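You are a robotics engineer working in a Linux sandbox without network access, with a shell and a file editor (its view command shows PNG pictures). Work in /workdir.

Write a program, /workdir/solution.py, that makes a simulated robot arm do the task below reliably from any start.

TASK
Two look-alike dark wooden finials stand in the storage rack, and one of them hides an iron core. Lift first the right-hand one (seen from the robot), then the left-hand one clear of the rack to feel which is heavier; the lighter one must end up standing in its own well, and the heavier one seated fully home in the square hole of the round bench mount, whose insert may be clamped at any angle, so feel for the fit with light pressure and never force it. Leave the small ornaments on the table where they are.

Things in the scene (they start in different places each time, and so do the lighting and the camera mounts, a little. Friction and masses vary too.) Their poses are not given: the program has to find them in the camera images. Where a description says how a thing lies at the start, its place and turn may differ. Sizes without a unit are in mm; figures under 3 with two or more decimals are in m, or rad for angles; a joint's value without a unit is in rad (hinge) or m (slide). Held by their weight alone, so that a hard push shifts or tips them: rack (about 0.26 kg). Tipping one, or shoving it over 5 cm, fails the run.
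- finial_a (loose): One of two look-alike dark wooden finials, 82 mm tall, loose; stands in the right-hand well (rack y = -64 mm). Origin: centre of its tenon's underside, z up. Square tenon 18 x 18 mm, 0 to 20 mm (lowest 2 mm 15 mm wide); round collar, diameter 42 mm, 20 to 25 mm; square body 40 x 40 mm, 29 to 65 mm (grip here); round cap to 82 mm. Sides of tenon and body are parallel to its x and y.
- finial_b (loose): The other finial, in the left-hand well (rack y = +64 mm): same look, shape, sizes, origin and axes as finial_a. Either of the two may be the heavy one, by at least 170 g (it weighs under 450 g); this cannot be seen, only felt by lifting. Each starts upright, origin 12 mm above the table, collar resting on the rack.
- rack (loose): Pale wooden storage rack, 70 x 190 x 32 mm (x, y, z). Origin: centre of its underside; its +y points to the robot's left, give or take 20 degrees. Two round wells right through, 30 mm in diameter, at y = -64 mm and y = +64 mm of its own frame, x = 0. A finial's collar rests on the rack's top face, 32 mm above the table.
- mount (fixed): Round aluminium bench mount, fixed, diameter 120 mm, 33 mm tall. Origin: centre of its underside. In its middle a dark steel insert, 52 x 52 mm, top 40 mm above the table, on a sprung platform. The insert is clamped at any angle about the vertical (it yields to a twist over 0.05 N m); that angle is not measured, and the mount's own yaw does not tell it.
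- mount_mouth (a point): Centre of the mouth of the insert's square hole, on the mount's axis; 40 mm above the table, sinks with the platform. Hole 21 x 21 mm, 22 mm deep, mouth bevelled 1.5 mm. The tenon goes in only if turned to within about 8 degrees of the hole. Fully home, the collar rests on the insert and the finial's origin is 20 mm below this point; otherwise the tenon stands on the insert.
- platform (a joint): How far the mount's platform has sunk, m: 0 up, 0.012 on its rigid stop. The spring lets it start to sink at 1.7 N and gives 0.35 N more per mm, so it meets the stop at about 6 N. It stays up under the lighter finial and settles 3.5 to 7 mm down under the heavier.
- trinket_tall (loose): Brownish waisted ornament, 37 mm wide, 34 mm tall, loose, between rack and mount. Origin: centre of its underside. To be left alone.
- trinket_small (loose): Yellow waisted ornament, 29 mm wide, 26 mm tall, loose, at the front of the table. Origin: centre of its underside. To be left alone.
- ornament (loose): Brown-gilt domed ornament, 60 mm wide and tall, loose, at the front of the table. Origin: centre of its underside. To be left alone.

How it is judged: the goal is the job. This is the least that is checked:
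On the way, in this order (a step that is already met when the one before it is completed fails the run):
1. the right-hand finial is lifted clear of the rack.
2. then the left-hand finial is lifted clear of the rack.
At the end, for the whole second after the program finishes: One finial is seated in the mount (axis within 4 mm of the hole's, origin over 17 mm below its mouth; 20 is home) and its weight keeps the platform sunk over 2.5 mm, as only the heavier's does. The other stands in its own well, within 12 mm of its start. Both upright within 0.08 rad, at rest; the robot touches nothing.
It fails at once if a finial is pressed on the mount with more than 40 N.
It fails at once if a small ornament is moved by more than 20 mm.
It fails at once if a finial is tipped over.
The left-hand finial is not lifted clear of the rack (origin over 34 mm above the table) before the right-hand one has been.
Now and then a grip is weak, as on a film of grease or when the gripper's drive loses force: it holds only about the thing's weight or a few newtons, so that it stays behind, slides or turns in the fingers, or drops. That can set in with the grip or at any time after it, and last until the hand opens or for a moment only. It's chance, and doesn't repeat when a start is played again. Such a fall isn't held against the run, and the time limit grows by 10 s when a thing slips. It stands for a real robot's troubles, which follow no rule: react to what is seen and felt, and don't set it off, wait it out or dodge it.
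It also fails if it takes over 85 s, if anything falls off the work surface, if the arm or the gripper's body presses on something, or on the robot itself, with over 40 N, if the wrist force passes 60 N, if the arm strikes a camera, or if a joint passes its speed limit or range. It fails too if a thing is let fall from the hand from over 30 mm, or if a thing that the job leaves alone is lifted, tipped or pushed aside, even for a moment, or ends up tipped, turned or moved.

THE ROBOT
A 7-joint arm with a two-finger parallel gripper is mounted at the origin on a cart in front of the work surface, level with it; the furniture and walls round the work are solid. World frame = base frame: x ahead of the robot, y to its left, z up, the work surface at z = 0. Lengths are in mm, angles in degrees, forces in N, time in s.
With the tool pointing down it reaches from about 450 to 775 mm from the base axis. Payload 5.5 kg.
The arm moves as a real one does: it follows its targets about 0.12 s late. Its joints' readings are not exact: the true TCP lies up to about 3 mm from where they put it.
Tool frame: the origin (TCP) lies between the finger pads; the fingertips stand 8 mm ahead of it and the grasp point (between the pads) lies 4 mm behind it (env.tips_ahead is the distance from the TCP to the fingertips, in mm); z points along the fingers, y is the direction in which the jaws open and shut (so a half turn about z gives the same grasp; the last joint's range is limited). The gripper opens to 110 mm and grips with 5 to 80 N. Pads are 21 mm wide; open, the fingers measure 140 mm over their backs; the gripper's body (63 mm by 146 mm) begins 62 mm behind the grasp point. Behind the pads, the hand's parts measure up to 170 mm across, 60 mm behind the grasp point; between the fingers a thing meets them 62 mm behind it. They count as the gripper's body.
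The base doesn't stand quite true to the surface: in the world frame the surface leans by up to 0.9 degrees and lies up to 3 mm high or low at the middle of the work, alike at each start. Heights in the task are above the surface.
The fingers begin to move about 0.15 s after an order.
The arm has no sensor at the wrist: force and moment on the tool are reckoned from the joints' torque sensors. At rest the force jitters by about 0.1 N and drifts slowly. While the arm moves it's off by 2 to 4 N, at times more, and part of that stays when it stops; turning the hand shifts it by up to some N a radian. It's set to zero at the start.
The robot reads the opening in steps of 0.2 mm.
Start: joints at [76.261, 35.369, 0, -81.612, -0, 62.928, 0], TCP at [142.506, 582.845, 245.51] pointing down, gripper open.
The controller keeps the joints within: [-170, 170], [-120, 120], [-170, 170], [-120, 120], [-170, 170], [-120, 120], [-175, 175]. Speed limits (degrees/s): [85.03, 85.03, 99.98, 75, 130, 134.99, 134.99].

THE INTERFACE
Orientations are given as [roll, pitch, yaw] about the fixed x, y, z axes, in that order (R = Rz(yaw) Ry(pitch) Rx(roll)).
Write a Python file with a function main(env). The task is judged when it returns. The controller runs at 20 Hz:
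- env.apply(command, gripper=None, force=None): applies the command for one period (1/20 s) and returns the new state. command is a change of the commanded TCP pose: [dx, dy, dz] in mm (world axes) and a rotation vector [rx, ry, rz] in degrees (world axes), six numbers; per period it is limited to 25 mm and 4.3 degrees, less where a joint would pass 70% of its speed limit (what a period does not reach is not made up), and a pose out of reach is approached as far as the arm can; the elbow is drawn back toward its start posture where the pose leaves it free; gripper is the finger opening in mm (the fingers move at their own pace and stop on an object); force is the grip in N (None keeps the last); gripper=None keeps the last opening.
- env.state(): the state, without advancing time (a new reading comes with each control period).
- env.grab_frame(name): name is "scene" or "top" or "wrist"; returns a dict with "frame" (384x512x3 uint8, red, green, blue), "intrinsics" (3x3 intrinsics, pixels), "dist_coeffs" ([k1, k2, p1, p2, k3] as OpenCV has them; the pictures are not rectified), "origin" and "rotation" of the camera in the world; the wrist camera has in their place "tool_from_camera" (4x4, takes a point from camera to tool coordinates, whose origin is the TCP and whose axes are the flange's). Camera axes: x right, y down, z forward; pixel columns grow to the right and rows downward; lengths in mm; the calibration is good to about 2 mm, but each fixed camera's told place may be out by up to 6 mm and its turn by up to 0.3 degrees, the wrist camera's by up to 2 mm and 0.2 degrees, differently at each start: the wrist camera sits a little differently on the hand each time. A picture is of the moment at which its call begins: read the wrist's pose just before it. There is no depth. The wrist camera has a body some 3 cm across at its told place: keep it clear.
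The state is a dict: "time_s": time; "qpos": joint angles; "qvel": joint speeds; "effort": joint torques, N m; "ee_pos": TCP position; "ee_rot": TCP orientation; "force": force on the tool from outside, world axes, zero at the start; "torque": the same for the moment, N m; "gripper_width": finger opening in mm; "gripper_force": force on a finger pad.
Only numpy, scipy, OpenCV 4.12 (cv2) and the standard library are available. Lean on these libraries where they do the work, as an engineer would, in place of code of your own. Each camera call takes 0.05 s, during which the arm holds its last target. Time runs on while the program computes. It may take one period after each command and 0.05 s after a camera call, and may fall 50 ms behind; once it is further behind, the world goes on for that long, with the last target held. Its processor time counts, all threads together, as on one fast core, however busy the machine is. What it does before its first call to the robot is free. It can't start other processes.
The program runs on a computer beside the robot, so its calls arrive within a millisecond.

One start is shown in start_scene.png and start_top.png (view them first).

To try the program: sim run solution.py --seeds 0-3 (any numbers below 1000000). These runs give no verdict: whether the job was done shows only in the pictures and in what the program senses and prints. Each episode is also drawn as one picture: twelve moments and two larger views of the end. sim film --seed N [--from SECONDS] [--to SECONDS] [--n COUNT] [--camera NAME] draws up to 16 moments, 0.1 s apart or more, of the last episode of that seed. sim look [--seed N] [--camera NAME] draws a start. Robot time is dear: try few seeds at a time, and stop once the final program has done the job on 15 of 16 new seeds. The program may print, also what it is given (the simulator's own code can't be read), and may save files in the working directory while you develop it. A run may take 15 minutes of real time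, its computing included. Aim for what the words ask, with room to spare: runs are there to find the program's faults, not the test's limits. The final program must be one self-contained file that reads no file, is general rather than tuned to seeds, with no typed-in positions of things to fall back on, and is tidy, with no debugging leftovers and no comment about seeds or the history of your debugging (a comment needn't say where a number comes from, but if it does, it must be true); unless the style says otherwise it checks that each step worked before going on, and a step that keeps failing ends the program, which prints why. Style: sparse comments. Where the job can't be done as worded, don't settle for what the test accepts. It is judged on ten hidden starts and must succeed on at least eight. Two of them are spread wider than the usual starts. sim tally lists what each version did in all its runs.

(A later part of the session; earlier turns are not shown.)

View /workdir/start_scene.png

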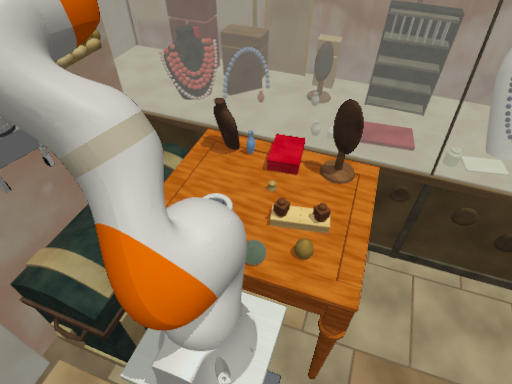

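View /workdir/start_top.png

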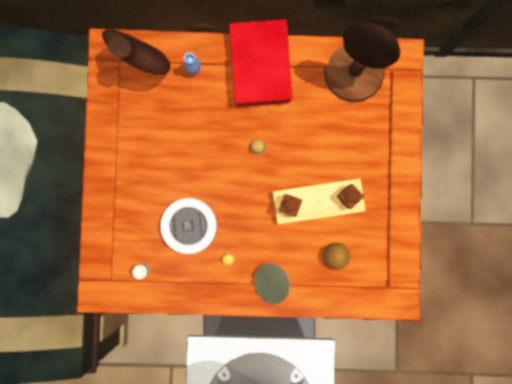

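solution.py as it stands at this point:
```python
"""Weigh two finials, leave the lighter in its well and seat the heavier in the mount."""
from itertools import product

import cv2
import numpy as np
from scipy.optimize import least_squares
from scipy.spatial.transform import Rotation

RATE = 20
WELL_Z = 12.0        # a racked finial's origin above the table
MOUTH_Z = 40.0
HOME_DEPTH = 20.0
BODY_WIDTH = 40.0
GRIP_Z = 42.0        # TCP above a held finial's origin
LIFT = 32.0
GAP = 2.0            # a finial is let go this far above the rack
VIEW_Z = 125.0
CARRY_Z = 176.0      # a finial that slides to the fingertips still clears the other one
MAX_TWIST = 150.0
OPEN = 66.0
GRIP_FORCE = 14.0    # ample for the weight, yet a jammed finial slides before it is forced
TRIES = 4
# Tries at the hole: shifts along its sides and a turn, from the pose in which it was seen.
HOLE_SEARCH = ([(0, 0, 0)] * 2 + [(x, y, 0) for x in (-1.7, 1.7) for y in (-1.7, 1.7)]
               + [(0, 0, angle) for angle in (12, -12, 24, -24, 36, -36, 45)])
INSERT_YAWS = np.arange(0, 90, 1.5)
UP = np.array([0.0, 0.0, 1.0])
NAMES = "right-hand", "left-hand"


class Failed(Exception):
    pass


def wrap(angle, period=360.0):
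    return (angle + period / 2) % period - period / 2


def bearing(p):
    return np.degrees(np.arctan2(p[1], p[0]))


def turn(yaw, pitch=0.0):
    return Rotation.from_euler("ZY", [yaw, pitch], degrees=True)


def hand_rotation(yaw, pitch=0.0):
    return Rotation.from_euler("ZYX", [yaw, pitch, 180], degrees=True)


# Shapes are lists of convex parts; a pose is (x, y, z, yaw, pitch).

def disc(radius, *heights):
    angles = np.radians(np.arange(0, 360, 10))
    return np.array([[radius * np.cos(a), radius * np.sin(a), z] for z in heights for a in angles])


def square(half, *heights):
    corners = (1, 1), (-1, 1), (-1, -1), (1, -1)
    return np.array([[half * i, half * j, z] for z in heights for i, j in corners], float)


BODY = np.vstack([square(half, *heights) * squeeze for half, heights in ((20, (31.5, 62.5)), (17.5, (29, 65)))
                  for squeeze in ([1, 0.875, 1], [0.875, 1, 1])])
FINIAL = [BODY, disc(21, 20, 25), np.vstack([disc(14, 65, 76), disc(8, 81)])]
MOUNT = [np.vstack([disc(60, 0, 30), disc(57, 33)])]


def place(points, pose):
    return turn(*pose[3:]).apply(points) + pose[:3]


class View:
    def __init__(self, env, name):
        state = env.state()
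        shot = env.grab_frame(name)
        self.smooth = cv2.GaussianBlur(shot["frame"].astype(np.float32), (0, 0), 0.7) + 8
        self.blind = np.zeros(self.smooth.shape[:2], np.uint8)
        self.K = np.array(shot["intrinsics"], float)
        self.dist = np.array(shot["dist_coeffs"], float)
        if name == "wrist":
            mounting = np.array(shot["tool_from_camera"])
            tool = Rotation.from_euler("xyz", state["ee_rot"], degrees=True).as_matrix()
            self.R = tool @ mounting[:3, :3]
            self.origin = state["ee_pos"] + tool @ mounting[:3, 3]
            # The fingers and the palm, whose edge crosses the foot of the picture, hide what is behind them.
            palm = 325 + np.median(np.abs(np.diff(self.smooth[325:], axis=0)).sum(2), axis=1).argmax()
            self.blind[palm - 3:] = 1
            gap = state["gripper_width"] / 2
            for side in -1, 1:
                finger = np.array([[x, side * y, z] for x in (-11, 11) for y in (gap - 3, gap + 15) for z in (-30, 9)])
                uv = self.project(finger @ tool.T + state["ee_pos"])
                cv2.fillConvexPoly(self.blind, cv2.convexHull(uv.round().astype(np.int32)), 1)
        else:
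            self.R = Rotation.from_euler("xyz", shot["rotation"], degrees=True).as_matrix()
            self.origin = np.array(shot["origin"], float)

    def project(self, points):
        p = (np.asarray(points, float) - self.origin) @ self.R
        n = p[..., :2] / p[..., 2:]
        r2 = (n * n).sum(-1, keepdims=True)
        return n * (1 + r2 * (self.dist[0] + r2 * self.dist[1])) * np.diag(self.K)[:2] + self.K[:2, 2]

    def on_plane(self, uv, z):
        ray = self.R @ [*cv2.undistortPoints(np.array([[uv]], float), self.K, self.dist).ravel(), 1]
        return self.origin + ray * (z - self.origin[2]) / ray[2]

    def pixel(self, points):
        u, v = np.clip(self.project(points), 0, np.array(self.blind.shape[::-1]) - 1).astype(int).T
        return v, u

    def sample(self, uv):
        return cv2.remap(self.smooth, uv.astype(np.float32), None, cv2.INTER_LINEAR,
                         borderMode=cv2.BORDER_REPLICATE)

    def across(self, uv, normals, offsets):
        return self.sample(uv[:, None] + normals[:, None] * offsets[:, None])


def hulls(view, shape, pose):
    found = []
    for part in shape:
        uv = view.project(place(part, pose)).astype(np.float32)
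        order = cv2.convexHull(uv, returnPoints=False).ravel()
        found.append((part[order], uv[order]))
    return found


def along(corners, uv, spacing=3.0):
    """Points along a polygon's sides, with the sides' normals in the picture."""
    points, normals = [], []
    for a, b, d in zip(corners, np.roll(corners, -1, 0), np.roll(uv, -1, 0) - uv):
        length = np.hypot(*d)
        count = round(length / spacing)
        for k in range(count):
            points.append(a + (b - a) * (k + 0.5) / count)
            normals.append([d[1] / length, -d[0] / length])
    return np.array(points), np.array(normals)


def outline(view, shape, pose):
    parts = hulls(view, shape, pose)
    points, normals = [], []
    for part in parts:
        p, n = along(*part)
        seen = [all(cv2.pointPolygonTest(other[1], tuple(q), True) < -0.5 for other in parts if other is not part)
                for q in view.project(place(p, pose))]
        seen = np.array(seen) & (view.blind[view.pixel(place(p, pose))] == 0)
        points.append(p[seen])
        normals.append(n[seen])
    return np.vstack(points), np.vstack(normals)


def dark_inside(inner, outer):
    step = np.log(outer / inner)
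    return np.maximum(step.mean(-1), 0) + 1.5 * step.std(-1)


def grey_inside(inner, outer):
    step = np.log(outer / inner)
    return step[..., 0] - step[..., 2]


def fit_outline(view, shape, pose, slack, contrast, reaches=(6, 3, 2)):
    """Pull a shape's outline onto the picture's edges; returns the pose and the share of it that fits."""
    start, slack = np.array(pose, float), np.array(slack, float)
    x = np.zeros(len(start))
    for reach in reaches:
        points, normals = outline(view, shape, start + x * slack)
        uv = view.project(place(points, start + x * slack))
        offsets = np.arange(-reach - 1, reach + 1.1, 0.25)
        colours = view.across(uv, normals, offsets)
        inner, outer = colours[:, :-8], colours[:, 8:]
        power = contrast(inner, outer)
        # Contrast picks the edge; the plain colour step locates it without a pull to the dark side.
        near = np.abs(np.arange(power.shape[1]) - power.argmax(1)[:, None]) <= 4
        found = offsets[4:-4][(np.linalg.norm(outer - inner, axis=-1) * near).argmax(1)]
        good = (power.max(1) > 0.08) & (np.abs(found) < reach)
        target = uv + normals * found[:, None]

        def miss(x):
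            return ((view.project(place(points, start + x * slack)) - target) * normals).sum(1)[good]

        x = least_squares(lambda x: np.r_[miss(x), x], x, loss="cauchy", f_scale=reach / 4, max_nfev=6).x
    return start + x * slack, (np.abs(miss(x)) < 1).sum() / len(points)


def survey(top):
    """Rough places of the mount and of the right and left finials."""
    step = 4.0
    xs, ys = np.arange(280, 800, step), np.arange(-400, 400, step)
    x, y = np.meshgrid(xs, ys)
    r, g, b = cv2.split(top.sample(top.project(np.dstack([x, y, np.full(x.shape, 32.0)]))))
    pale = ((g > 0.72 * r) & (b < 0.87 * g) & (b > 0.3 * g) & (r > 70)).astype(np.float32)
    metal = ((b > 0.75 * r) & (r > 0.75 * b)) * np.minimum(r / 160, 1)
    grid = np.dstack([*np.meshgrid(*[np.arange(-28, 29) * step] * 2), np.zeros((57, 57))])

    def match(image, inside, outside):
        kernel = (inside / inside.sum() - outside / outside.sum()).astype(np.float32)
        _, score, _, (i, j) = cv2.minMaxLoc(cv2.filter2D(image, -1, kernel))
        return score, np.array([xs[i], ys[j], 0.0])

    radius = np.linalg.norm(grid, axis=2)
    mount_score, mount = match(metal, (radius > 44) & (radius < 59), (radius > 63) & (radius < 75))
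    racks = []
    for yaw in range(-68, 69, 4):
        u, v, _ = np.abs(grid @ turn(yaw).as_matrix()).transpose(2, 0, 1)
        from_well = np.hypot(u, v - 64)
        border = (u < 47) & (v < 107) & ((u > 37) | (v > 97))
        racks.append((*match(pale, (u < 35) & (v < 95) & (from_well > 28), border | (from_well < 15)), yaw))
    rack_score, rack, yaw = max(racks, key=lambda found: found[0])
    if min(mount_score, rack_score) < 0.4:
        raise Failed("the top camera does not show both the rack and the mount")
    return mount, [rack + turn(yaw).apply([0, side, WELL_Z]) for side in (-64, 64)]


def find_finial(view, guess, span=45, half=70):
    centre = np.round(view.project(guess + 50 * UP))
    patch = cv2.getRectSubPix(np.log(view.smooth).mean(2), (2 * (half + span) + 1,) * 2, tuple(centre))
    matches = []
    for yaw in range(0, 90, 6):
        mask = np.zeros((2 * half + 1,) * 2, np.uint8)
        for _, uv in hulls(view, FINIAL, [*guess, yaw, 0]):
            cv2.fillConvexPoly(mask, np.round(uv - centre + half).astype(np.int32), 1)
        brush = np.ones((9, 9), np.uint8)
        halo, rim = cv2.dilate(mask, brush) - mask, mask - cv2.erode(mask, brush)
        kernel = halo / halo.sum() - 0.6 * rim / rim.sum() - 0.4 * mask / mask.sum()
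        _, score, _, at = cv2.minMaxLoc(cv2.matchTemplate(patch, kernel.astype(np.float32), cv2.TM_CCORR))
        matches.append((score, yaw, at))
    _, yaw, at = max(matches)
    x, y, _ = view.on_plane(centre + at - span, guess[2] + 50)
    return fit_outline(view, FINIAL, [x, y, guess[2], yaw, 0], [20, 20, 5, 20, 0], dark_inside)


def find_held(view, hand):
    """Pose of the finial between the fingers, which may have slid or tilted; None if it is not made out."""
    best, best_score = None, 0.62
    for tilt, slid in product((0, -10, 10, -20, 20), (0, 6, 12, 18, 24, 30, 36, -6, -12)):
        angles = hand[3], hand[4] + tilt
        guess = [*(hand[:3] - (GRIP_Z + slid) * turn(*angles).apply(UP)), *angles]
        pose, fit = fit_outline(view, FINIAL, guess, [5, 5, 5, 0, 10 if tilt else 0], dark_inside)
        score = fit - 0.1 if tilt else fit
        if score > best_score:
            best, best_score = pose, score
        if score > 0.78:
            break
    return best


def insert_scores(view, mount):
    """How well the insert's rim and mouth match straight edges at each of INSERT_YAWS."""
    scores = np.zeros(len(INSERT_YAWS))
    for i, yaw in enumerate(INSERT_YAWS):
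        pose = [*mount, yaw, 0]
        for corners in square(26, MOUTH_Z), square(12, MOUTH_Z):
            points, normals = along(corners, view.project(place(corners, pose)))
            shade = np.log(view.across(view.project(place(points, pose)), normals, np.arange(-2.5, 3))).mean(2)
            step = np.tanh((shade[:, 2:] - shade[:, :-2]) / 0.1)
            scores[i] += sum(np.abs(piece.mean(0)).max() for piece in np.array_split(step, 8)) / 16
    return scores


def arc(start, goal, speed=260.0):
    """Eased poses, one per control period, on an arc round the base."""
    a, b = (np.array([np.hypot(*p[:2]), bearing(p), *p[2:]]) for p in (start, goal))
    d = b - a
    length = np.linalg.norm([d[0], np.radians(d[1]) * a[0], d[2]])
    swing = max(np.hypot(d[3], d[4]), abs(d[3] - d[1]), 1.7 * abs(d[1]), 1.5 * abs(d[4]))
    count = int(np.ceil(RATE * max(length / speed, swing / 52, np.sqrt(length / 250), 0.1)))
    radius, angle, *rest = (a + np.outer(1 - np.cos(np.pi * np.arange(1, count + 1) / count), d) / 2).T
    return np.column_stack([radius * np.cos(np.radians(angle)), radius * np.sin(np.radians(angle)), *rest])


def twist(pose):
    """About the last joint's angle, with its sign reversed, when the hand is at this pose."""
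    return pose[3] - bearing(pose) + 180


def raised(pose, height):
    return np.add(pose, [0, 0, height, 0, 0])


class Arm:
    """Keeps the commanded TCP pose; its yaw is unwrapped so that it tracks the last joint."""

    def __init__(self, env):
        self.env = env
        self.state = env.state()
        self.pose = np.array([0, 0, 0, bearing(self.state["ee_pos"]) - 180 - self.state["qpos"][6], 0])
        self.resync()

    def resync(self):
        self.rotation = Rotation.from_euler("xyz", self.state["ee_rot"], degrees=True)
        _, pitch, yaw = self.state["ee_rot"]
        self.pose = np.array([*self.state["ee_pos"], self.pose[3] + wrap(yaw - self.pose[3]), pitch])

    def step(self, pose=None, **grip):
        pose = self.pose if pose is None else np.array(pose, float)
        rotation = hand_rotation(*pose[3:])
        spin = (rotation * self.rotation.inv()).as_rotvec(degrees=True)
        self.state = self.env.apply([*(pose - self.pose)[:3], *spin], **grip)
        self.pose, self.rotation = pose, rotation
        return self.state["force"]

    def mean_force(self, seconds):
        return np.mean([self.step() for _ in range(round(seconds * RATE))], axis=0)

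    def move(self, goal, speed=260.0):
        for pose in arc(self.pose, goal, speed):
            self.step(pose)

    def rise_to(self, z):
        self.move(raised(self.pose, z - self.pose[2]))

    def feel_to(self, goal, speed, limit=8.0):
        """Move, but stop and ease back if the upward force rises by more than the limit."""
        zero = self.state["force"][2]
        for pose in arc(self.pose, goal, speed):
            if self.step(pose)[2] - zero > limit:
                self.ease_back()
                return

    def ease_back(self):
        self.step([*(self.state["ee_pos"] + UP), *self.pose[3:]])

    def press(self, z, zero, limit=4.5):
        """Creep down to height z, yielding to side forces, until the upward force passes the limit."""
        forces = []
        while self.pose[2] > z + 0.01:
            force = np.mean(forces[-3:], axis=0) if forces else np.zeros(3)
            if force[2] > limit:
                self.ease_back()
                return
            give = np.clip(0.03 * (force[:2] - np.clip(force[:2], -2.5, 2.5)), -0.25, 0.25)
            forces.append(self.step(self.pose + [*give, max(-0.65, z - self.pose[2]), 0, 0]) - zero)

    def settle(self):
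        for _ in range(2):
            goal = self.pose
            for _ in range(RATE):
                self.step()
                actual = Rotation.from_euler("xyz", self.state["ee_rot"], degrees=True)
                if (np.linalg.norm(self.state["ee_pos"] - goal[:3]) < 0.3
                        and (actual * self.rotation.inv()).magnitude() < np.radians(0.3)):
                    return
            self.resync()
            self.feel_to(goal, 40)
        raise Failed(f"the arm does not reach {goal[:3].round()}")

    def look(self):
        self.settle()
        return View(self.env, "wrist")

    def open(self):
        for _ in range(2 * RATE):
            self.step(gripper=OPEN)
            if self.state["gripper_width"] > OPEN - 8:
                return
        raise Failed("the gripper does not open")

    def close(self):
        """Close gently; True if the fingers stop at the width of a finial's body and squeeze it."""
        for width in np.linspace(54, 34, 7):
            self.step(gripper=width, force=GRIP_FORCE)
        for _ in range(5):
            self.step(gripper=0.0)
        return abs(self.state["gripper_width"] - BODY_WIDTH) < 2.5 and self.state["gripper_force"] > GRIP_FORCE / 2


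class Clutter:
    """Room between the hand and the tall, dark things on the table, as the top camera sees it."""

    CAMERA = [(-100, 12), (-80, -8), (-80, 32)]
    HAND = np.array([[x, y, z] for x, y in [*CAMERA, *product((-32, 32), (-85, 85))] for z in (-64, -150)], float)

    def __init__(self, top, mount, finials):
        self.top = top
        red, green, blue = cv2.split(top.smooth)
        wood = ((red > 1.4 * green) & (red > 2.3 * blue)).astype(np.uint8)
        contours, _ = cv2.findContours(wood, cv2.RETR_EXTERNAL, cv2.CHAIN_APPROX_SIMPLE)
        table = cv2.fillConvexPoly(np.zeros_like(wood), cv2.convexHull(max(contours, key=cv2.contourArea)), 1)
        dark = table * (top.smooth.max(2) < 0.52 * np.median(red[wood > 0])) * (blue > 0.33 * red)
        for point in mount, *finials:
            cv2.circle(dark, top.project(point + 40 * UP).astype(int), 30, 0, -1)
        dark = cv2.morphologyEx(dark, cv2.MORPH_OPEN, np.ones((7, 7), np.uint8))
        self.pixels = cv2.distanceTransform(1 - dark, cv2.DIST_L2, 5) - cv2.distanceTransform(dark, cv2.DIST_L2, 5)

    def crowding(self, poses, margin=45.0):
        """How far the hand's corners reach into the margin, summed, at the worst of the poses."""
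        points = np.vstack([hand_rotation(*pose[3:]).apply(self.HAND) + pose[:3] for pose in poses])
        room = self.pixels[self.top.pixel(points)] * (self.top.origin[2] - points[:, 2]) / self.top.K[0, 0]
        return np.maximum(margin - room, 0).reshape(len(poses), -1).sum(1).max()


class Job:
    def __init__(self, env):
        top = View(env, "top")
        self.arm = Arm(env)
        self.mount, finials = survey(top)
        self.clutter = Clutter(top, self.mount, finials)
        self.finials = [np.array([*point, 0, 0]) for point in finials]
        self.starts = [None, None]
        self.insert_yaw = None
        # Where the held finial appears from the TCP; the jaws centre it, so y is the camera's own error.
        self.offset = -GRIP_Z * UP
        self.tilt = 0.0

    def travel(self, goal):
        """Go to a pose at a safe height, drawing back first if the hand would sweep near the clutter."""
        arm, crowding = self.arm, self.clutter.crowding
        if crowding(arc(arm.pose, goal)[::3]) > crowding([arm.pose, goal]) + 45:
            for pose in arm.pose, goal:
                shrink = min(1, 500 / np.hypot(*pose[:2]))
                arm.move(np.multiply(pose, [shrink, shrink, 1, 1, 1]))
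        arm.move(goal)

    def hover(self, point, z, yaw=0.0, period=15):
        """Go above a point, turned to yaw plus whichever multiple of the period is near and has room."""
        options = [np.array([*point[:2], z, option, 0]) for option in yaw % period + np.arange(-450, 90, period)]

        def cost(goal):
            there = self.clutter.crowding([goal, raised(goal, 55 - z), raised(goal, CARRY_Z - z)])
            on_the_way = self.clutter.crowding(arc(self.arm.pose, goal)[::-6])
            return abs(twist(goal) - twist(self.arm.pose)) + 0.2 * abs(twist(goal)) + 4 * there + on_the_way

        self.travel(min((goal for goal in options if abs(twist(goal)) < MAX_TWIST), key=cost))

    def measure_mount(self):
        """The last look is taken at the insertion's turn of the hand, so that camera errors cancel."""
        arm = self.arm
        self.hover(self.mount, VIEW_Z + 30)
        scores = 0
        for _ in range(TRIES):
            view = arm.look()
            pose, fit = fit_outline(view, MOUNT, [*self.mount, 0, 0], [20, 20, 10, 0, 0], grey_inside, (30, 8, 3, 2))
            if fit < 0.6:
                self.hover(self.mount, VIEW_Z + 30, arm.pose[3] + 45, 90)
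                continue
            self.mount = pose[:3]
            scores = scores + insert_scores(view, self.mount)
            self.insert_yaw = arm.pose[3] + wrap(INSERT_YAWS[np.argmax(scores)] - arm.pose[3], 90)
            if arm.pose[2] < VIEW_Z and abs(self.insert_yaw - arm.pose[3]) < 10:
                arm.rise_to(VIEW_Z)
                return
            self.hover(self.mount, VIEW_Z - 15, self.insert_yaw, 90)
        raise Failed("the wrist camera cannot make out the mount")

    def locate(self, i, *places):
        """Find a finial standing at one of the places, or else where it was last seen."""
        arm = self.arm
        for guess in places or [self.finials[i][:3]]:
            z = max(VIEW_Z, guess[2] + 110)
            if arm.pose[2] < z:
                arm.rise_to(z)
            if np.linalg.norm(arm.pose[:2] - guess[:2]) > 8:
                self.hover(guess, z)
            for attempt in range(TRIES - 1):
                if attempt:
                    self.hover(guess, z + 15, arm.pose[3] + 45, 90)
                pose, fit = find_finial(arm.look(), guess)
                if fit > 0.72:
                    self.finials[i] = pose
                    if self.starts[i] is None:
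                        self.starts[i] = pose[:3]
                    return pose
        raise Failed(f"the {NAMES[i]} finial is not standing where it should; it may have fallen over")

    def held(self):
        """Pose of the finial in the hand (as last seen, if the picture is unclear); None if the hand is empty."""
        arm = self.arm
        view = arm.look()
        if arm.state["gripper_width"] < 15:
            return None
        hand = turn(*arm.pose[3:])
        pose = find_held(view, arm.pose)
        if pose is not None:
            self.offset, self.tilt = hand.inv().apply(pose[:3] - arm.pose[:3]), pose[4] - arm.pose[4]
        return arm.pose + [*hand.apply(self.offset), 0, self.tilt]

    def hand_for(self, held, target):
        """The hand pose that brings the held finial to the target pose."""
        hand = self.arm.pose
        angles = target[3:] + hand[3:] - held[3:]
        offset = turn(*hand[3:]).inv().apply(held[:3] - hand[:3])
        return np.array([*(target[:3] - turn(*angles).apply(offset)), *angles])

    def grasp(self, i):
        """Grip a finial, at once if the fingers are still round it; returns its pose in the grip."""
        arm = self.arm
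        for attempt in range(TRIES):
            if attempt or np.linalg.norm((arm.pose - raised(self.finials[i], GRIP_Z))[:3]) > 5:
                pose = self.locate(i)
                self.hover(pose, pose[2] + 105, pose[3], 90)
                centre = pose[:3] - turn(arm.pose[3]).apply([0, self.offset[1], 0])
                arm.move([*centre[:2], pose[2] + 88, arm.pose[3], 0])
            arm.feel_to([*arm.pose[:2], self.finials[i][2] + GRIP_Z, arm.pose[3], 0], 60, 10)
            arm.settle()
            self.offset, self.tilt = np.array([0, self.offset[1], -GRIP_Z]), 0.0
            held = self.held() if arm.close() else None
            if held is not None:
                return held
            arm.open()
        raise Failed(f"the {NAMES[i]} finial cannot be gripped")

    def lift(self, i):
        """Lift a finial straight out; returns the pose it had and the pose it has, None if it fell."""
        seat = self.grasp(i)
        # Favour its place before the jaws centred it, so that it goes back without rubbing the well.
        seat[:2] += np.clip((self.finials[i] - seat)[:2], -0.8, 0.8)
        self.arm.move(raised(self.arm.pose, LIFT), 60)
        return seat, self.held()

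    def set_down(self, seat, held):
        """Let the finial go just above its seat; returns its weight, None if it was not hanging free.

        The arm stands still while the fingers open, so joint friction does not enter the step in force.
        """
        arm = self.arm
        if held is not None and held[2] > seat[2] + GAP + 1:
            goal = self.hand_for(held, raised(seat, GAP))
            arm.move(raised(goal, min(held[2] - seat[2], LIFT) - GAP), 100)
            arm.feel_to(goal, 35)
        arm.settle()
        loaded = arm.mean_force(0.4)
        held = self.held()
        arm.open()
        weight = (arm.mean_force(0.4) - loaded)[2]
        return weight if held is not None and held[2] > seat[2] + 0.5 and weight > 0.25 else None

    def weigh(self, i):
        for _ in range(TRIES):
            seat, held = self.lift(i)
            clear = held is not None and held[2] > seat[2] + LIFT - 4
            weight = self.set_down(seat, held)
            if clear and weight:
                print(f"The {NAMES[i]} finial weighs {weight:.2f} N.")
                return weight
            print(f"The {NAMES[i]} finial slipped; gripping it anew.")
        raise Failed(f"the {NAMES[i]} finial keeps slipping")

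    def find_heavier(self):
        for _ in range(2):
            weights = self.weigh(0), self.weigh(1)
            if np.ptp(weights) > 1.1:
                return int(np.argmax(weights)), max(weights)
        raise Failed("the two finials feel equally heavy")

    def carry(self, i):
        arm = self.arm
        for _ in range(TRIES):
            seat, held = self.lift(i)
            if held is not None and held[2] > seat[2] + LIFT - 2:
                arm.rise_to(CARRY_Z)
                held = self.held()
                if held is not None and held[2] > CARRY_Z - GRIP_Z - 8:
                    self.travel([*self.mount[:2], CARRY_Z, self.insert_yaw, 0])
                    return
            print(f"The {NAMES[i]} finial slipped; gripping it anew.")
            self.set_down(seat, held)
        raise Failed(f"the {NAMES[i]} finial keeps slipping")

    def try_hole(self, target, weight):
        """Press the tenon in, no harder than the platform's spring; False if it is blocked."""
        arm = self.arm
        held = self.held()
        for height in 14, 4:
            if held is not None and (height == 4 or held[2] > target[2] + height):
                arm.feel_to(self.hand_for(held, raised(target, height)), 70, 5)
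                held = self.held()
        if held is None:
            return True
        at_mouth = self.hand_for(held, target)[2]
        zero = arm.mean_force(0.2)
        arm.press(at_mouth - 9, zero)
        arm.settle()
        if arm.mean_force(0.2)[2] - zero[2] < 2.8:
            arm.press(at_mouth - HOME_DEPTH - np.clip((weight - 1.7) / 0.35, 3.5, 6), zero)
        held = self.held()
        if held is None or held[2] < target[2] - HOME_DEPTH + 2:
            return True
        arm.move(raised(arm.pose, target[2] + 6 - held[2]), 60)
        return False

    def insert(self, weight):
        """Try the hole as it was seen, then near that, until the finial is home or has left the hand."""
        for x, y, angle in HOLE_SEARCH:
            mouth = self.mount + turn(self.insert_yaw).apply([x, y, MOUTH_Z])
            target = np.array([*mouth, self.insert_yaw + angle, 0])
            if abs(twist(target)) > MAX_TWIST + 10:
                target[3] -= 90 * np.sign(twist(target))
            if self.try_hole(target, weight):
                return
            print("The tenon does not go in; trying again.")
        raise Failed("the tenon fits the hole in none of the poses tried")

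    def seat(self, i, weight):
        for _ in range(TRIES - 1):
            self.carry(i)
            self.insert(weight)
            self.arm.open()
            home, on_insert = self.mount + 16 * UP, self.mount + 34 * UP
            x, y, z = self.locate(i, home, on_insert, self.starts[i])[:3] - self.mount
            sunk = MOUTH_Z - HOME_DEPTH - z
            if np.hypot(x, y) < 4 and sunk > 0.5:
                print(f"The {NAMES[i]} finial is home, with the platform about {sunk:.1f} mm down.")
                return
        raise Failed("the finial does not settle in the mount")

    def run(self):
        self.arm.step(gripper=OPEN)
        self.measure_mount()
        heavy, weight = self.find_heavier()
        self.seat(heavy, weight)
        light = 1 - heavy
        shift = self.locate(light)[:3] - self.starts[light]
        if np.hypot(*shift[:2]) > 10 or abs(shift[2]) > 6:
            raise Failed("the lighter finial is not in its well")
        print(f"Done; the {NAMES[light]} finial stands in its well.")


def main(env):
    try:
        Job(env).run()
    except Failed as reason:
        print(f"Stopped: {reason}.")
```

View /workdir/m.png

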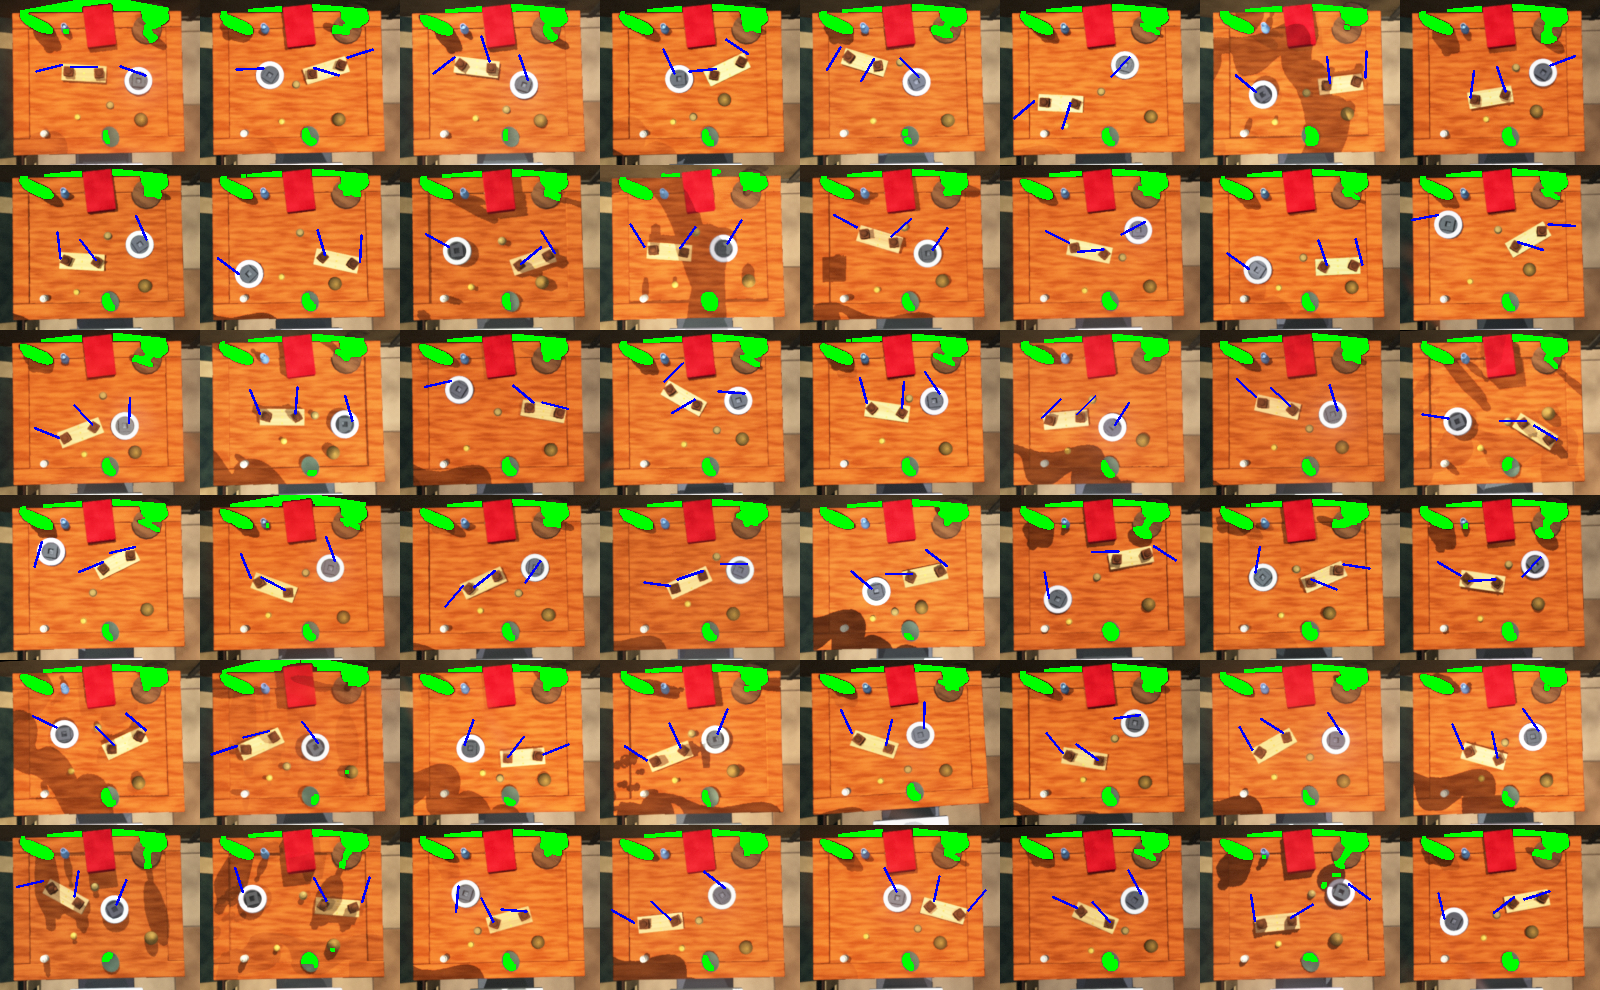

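```bash
cd /workdir; sim run solution.py --seeds 111,124,129,141,146
```

```text
seed 111: ran (30.82 s, 0.42 s of it while the program computed)
  peaks (forces smoothed over 0.04 s; joint_speed as a share of its limit): {'wrist_N': 5.38, 'joint_speed': 0.46}
  printed:
    The right-hand finial weighs 1.14 N.
    The left-hand finial weighs 3.07 N.
    The left-hand finial is home, with the platform about 3.5 mm down.
    Done; the right-hand finial stands in its well.
seed 124: stopped at 25.65 s: the arm or the gripper's body pressed on something with over 40 N (gripper body/arm wrist3 on bust_c1) (25.65 s, 0.45 s of it while the program computed)
  peaks (forces smoothed over 0.04 s; joint_speed as a share of its limit): {'wrist_N': 40.68, 'joint_speed': 0.57}
  printed:
    The right-hand finial weighs 1.14 N.
    The left-hand finial weighs 3.90 N.
seed 129: ran (45.0 s, 0.6 s of it while the program computed)
  peaks (forces smoothed over 0.04 s; joint_speed as a share of its limit): {'wrist_N': 5.67, 'joint_speed': 0.66}
  printed:
    The right-hand finial weighs 1.14 N.
    The left-hand finial weighs 3.60 N.
    The left-hand finial is home, with the platform about 4.0 mm down.
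    Done; the right-hand finial stands in its well.
seed 141: ran (42.63 s, 0.82 s of it while the program computed)
  peaks (forces smoothed over 0.04 s; joint_speed as a share of its limit): {'wrist_N': 5.63, 'joint_speed': 0.52}
  printed:
    The right-hand finial weighs 1.02 N.
    The left-hand finial slipped; gripping it anew.
    The left-hand finial weighs 3.39 N.
    The left-hand finial is home, with the platform about 4.9 mm down.
    Done; the right-hand finial stands in its well.
seed 146: ran (43.35 s, 1.25 s of it while the program computed)
  peaks (forces smoothed over 0.04 s; joint_speed as a share of its limit): {'wrist_N': 26.0, 'joint_speed': 0.58}
  printed:
    The right-hand finial slipped; gripping it anew.
    The right-hand finial weighs 3.73 N.
    The left-hand finial weighs 1.04 N.
    The right-hand finial is home, with the platform about 5.6 mm down.
    Done; the left-hand finial stands in its well.
seed 111 drawn, picture: /workdir/pics/film_26_111.png
seed 124 drawn, picture: /workdir/pics/film_26_124.png
seed 129 drawn, picture: /workdir/pics/film_26_129.png
seed 141 drawn, picture: /workdir/pics/film_26_141.png
seed 146 drawn, picture: /workdir/pics/film_26_146.png
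5 run
```

```bash
cd /workdir; sim film --seed 124 --from 24.4 --to 25.65 --n 6 --camera scene; sim film --seed 124 --from 3.5 --to 25.65 --n 12 --camera top;  sim film --seed 146 --from 9 --to 16 --n 12 --camera wrist
```

View /workdir/pics/film_26_124.png

```text
picture: /workdir/pics/part_0_124.png
picture: /workdir/pics/part_1_124.png
picture: /workdir/pics/part_2_146.png
```

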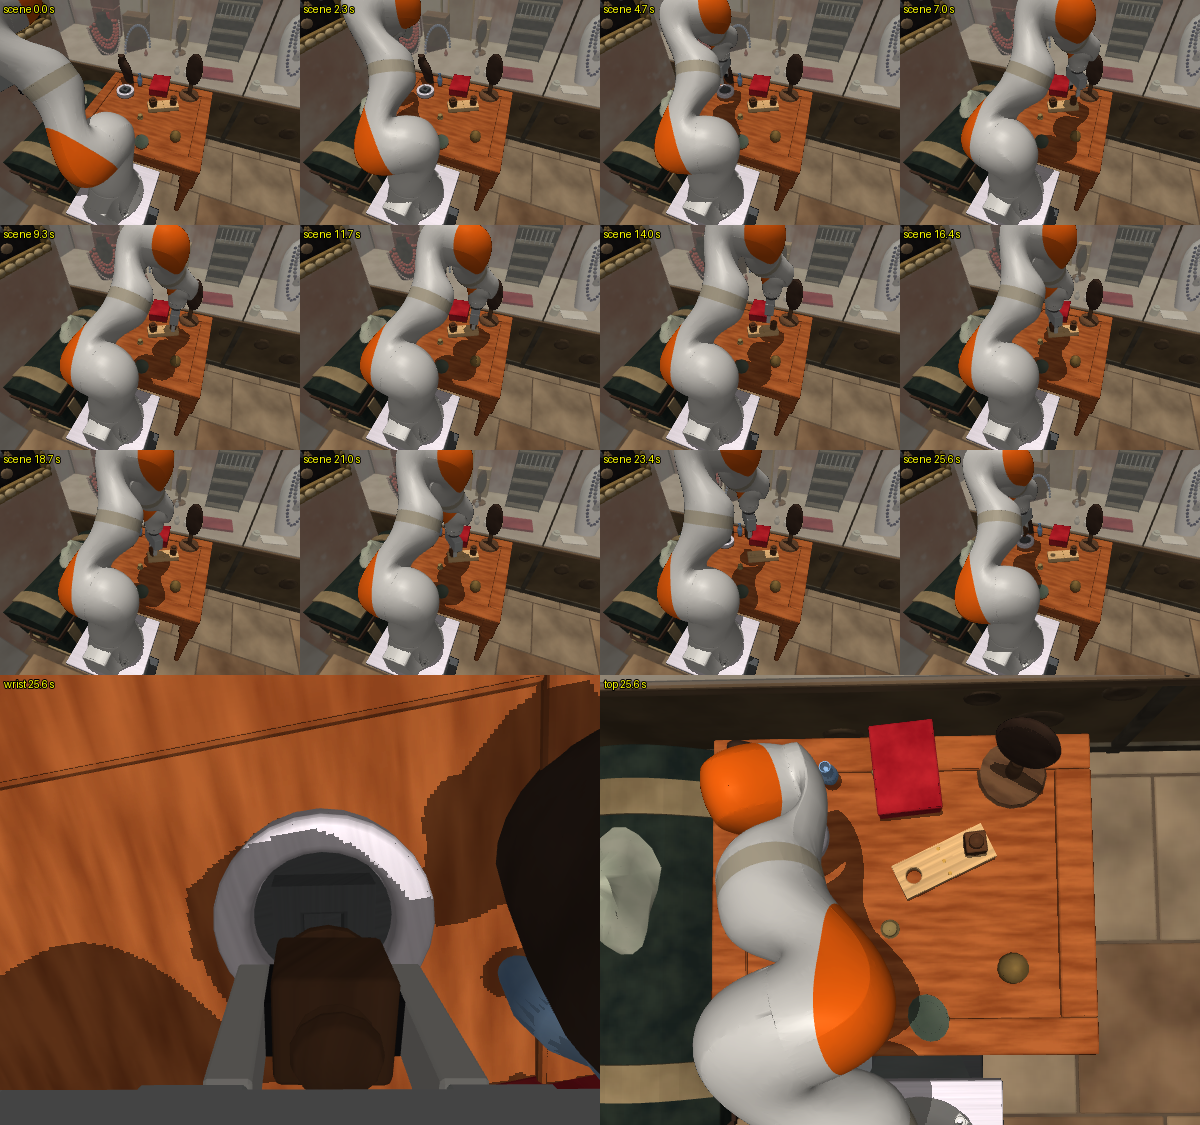

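```bash
cd /workdir; cat solution.py - > p2.py <<'E'
def main(env):
    a=Arm(env);np.set_printoptions(precision=1,suppress=True,linewidth=200)
    def go(b,tw,r=620,z=260):
        a.move([r*np.cos(np.radians(b)),r*np.sin(np.radians(b)),z,b-180+tw,0])
        for k in range(2):
            a.mean_force(.4);print(b,tw,a.state['qpos'],a.state['ee_pos']-a.pose[:3],wrap(a.state['ee_rot']-[180,0,a.pose[3]]))
    go(20,160);go(20,168);go(20,175);go(20,181)
    a.resync();go(-5,165,520);go(20,168);go(20,168,580,200)
E
sim run p2.py --seeds 0
```

View /workdir/pics/part_2_146.png

```text
seed 0: ran (13.2 s)
  peaks (forces smoothed over 0.04 s; joint_speed as a share of its limit): {'wrist_N': 3.06, 'joint_speed': 0.58}
  printed:
    20 160 [  14.5   37.3    8.8  -76.4   -5.8   66.7 -156.2] [ 0. -0. -0.] [ 0. -0. -0.]
    20 160 [  15.3   37.3    7.6  -76.4   -5.    66.6 -156.7] [-0. -0. -0.] [-0. -0.  0.]
    20 168 [  14.8   37.3    8.3  -76.4   -5.5   66.6 -164.4] [ 0. -0. -0.] [ 0. -0. -0.]
    20 168 [  15.    37.3    8.   -76.4   -5.3   66.6 -164.5] [ 0. -0. -0.] [ 0. -0.  0.]
    20 175 [  13.9   37.4    9.8  -76.4   -6.5   66.7 -170.7] [-0. -0. -0.] [ 0. -0. -0.]
    20 175 [  13.9   37.4    9.8  -76.4   -6.5   66.7 -170.7] [ 0. -0. -0.] [ 0. -0. -0.]
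    20 181 [   9.8   38.    16.4  -76.4  -10.9   67.1 -173.8] [ 0. -0. -0.] [ 0. -0. -0.]
    20 181 [   9.8   38.    16.4  -76.4  -10.9   67.1 -173.8] [-0. -0. -0.] [ 0. -0. -0.]
    -5 165 [  -8.7   25.     4.9  -96.    -2.4   59.1 -163.1] [0. 0. 0.] [-0. -0.  0.]
    -5 165 [  -8.5   25.     4.6  -96.    -2.3   59.1 -163.2] [-0. -0.  0.] [-0. -0. -0.]
    20 168 [  12.8   37.5   11.5  -76.4   -7.6   66.8 -163. ] [ 0. -0. -0.] [ 0. -0. -0.]
    20 168 [  13.2   37.5   10.9  -76.4   -7.2   66.8 -163.3] [-0. -0. -0.] [-0.  0.  0.]
    20 168 [  13.6   36.5    9.3  -87.7   -6.6   56.3 -163.2] [ 0. -0.  0.] [-0.  0.  0.]
    20 168 [  13.9   36.5    8.8  -87.7   -6.3   56.3 -163.5] [ 0. -0.  0.] [-0. -0. -0.]
seed 0 drawn, picture: /workdir/pics/film_27_0.png
1 run
```

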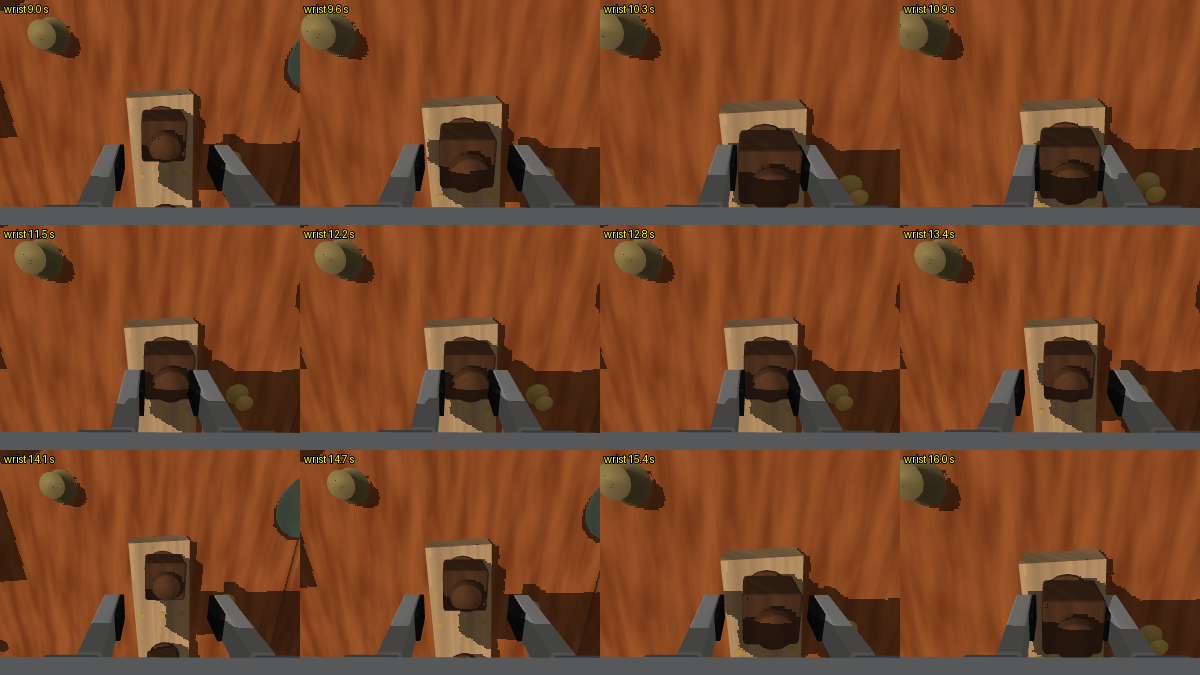

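```bash
cd /workdir; python3 - <<'E'
def rep(s,a,b):
    assert s.count(a)==1,(a,s.count(a)); return s.replace(a,b)
s=open('solution.py').read()
s=rep(s,"MAX_TWIST = 150.0","MAX_TWIST = 181.0    # the controller swings the elbow for what the last joint lacks")
s=rep(s,"(-85, 85)","(-75, 75)")
s=rep(s,"""            return abs(twist(goal) - twist(self.arm.pose)) + 0.2 * abs(twist(goal)) + 4 * there + on_the_way
""","""            strain = 0.2 * abs(twist(goal)) + 2 * max(0, abs(twist(goal)) - 150)
            return abs(twist(goal) - twist(self.arm.pose)) + strain + 4 * there + on_the_way
""")
s=rep(s,"MAX_TWIST + 10","MAX_TWIST + 3")
s=rep(s,"if arm.pose[2] < VIEW_Z and abs(self.insert_yaw - arm.pose[3]) < 10:\n","if arm.pose[2] < VIEW_Z and abs(self.insert_yaw - arm.pose[3]) < 6:\n                self.insert_yaw = (self.insert_yaw + arm.pose[3]) / 2\n")
s=rep(s,"""pose[2] + 88, arm.pose[3], 0])
""","""pose[2] + 88, arm.pose[3], 0])
                arm.settle()
""")
open('solution.py','w').write(s)
E
sim run solution.py --seeds 124,117,146
```

```text
seed 124: ran (37.27 s, 0.57 s of it while the program computed)
  peaks (forces smoothed over 0.04 s; joint_speed as a share of its limit): {'wrist_N': 5.9, 'joint_speed': 0.7}
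  printed:
    The right-hand finial weighs 1.01 N.
    The left-hand finial weighs 3.80 N.
    The left-hand finial is home, with the platform about 6.5 mm down.
    Done; the right-hand finial stands in its well.
seed 117: ran (35.15 s, 0.35 s of it while the program computed)
  peaks (forces smoothed over 0.04 s; joint_speed as a share of its limit): {'wrist_N': 5.46, 'joint_speed': 0.46}
  printed:
    The right-hand finial weighs 3.12 N.
    The left-hand finial weighs 0.89 N.
    The right-hand finial is home, with the platform about 3.7 mm down.
    Done; the left-hand finial stands in its well.
seed 146: ran (38.88 s, 1.23 s of it while the program computed)
  peaks (forces smoothed over 0.04 s; joint_speed as a share of its limit): {'wrist_N': 5.91, 'joint_speed': 0.58}
  printed:
    The right-hand finial weighs 3.85 N.
    The left-hand finial weighs 0.95 N.
    The right-hand finial is home, with the platform about 5.9 mm down.
    Done; the left-hand finial stands in its well.
seed 117 drawn, picture: /workdir/pics/film_30_117.png
seed 124 drawn, picture: /workdir/pics/film_30_124.png
seed 146 drawn, picture: /workdir/pics/film_30_146.png
3 run
```

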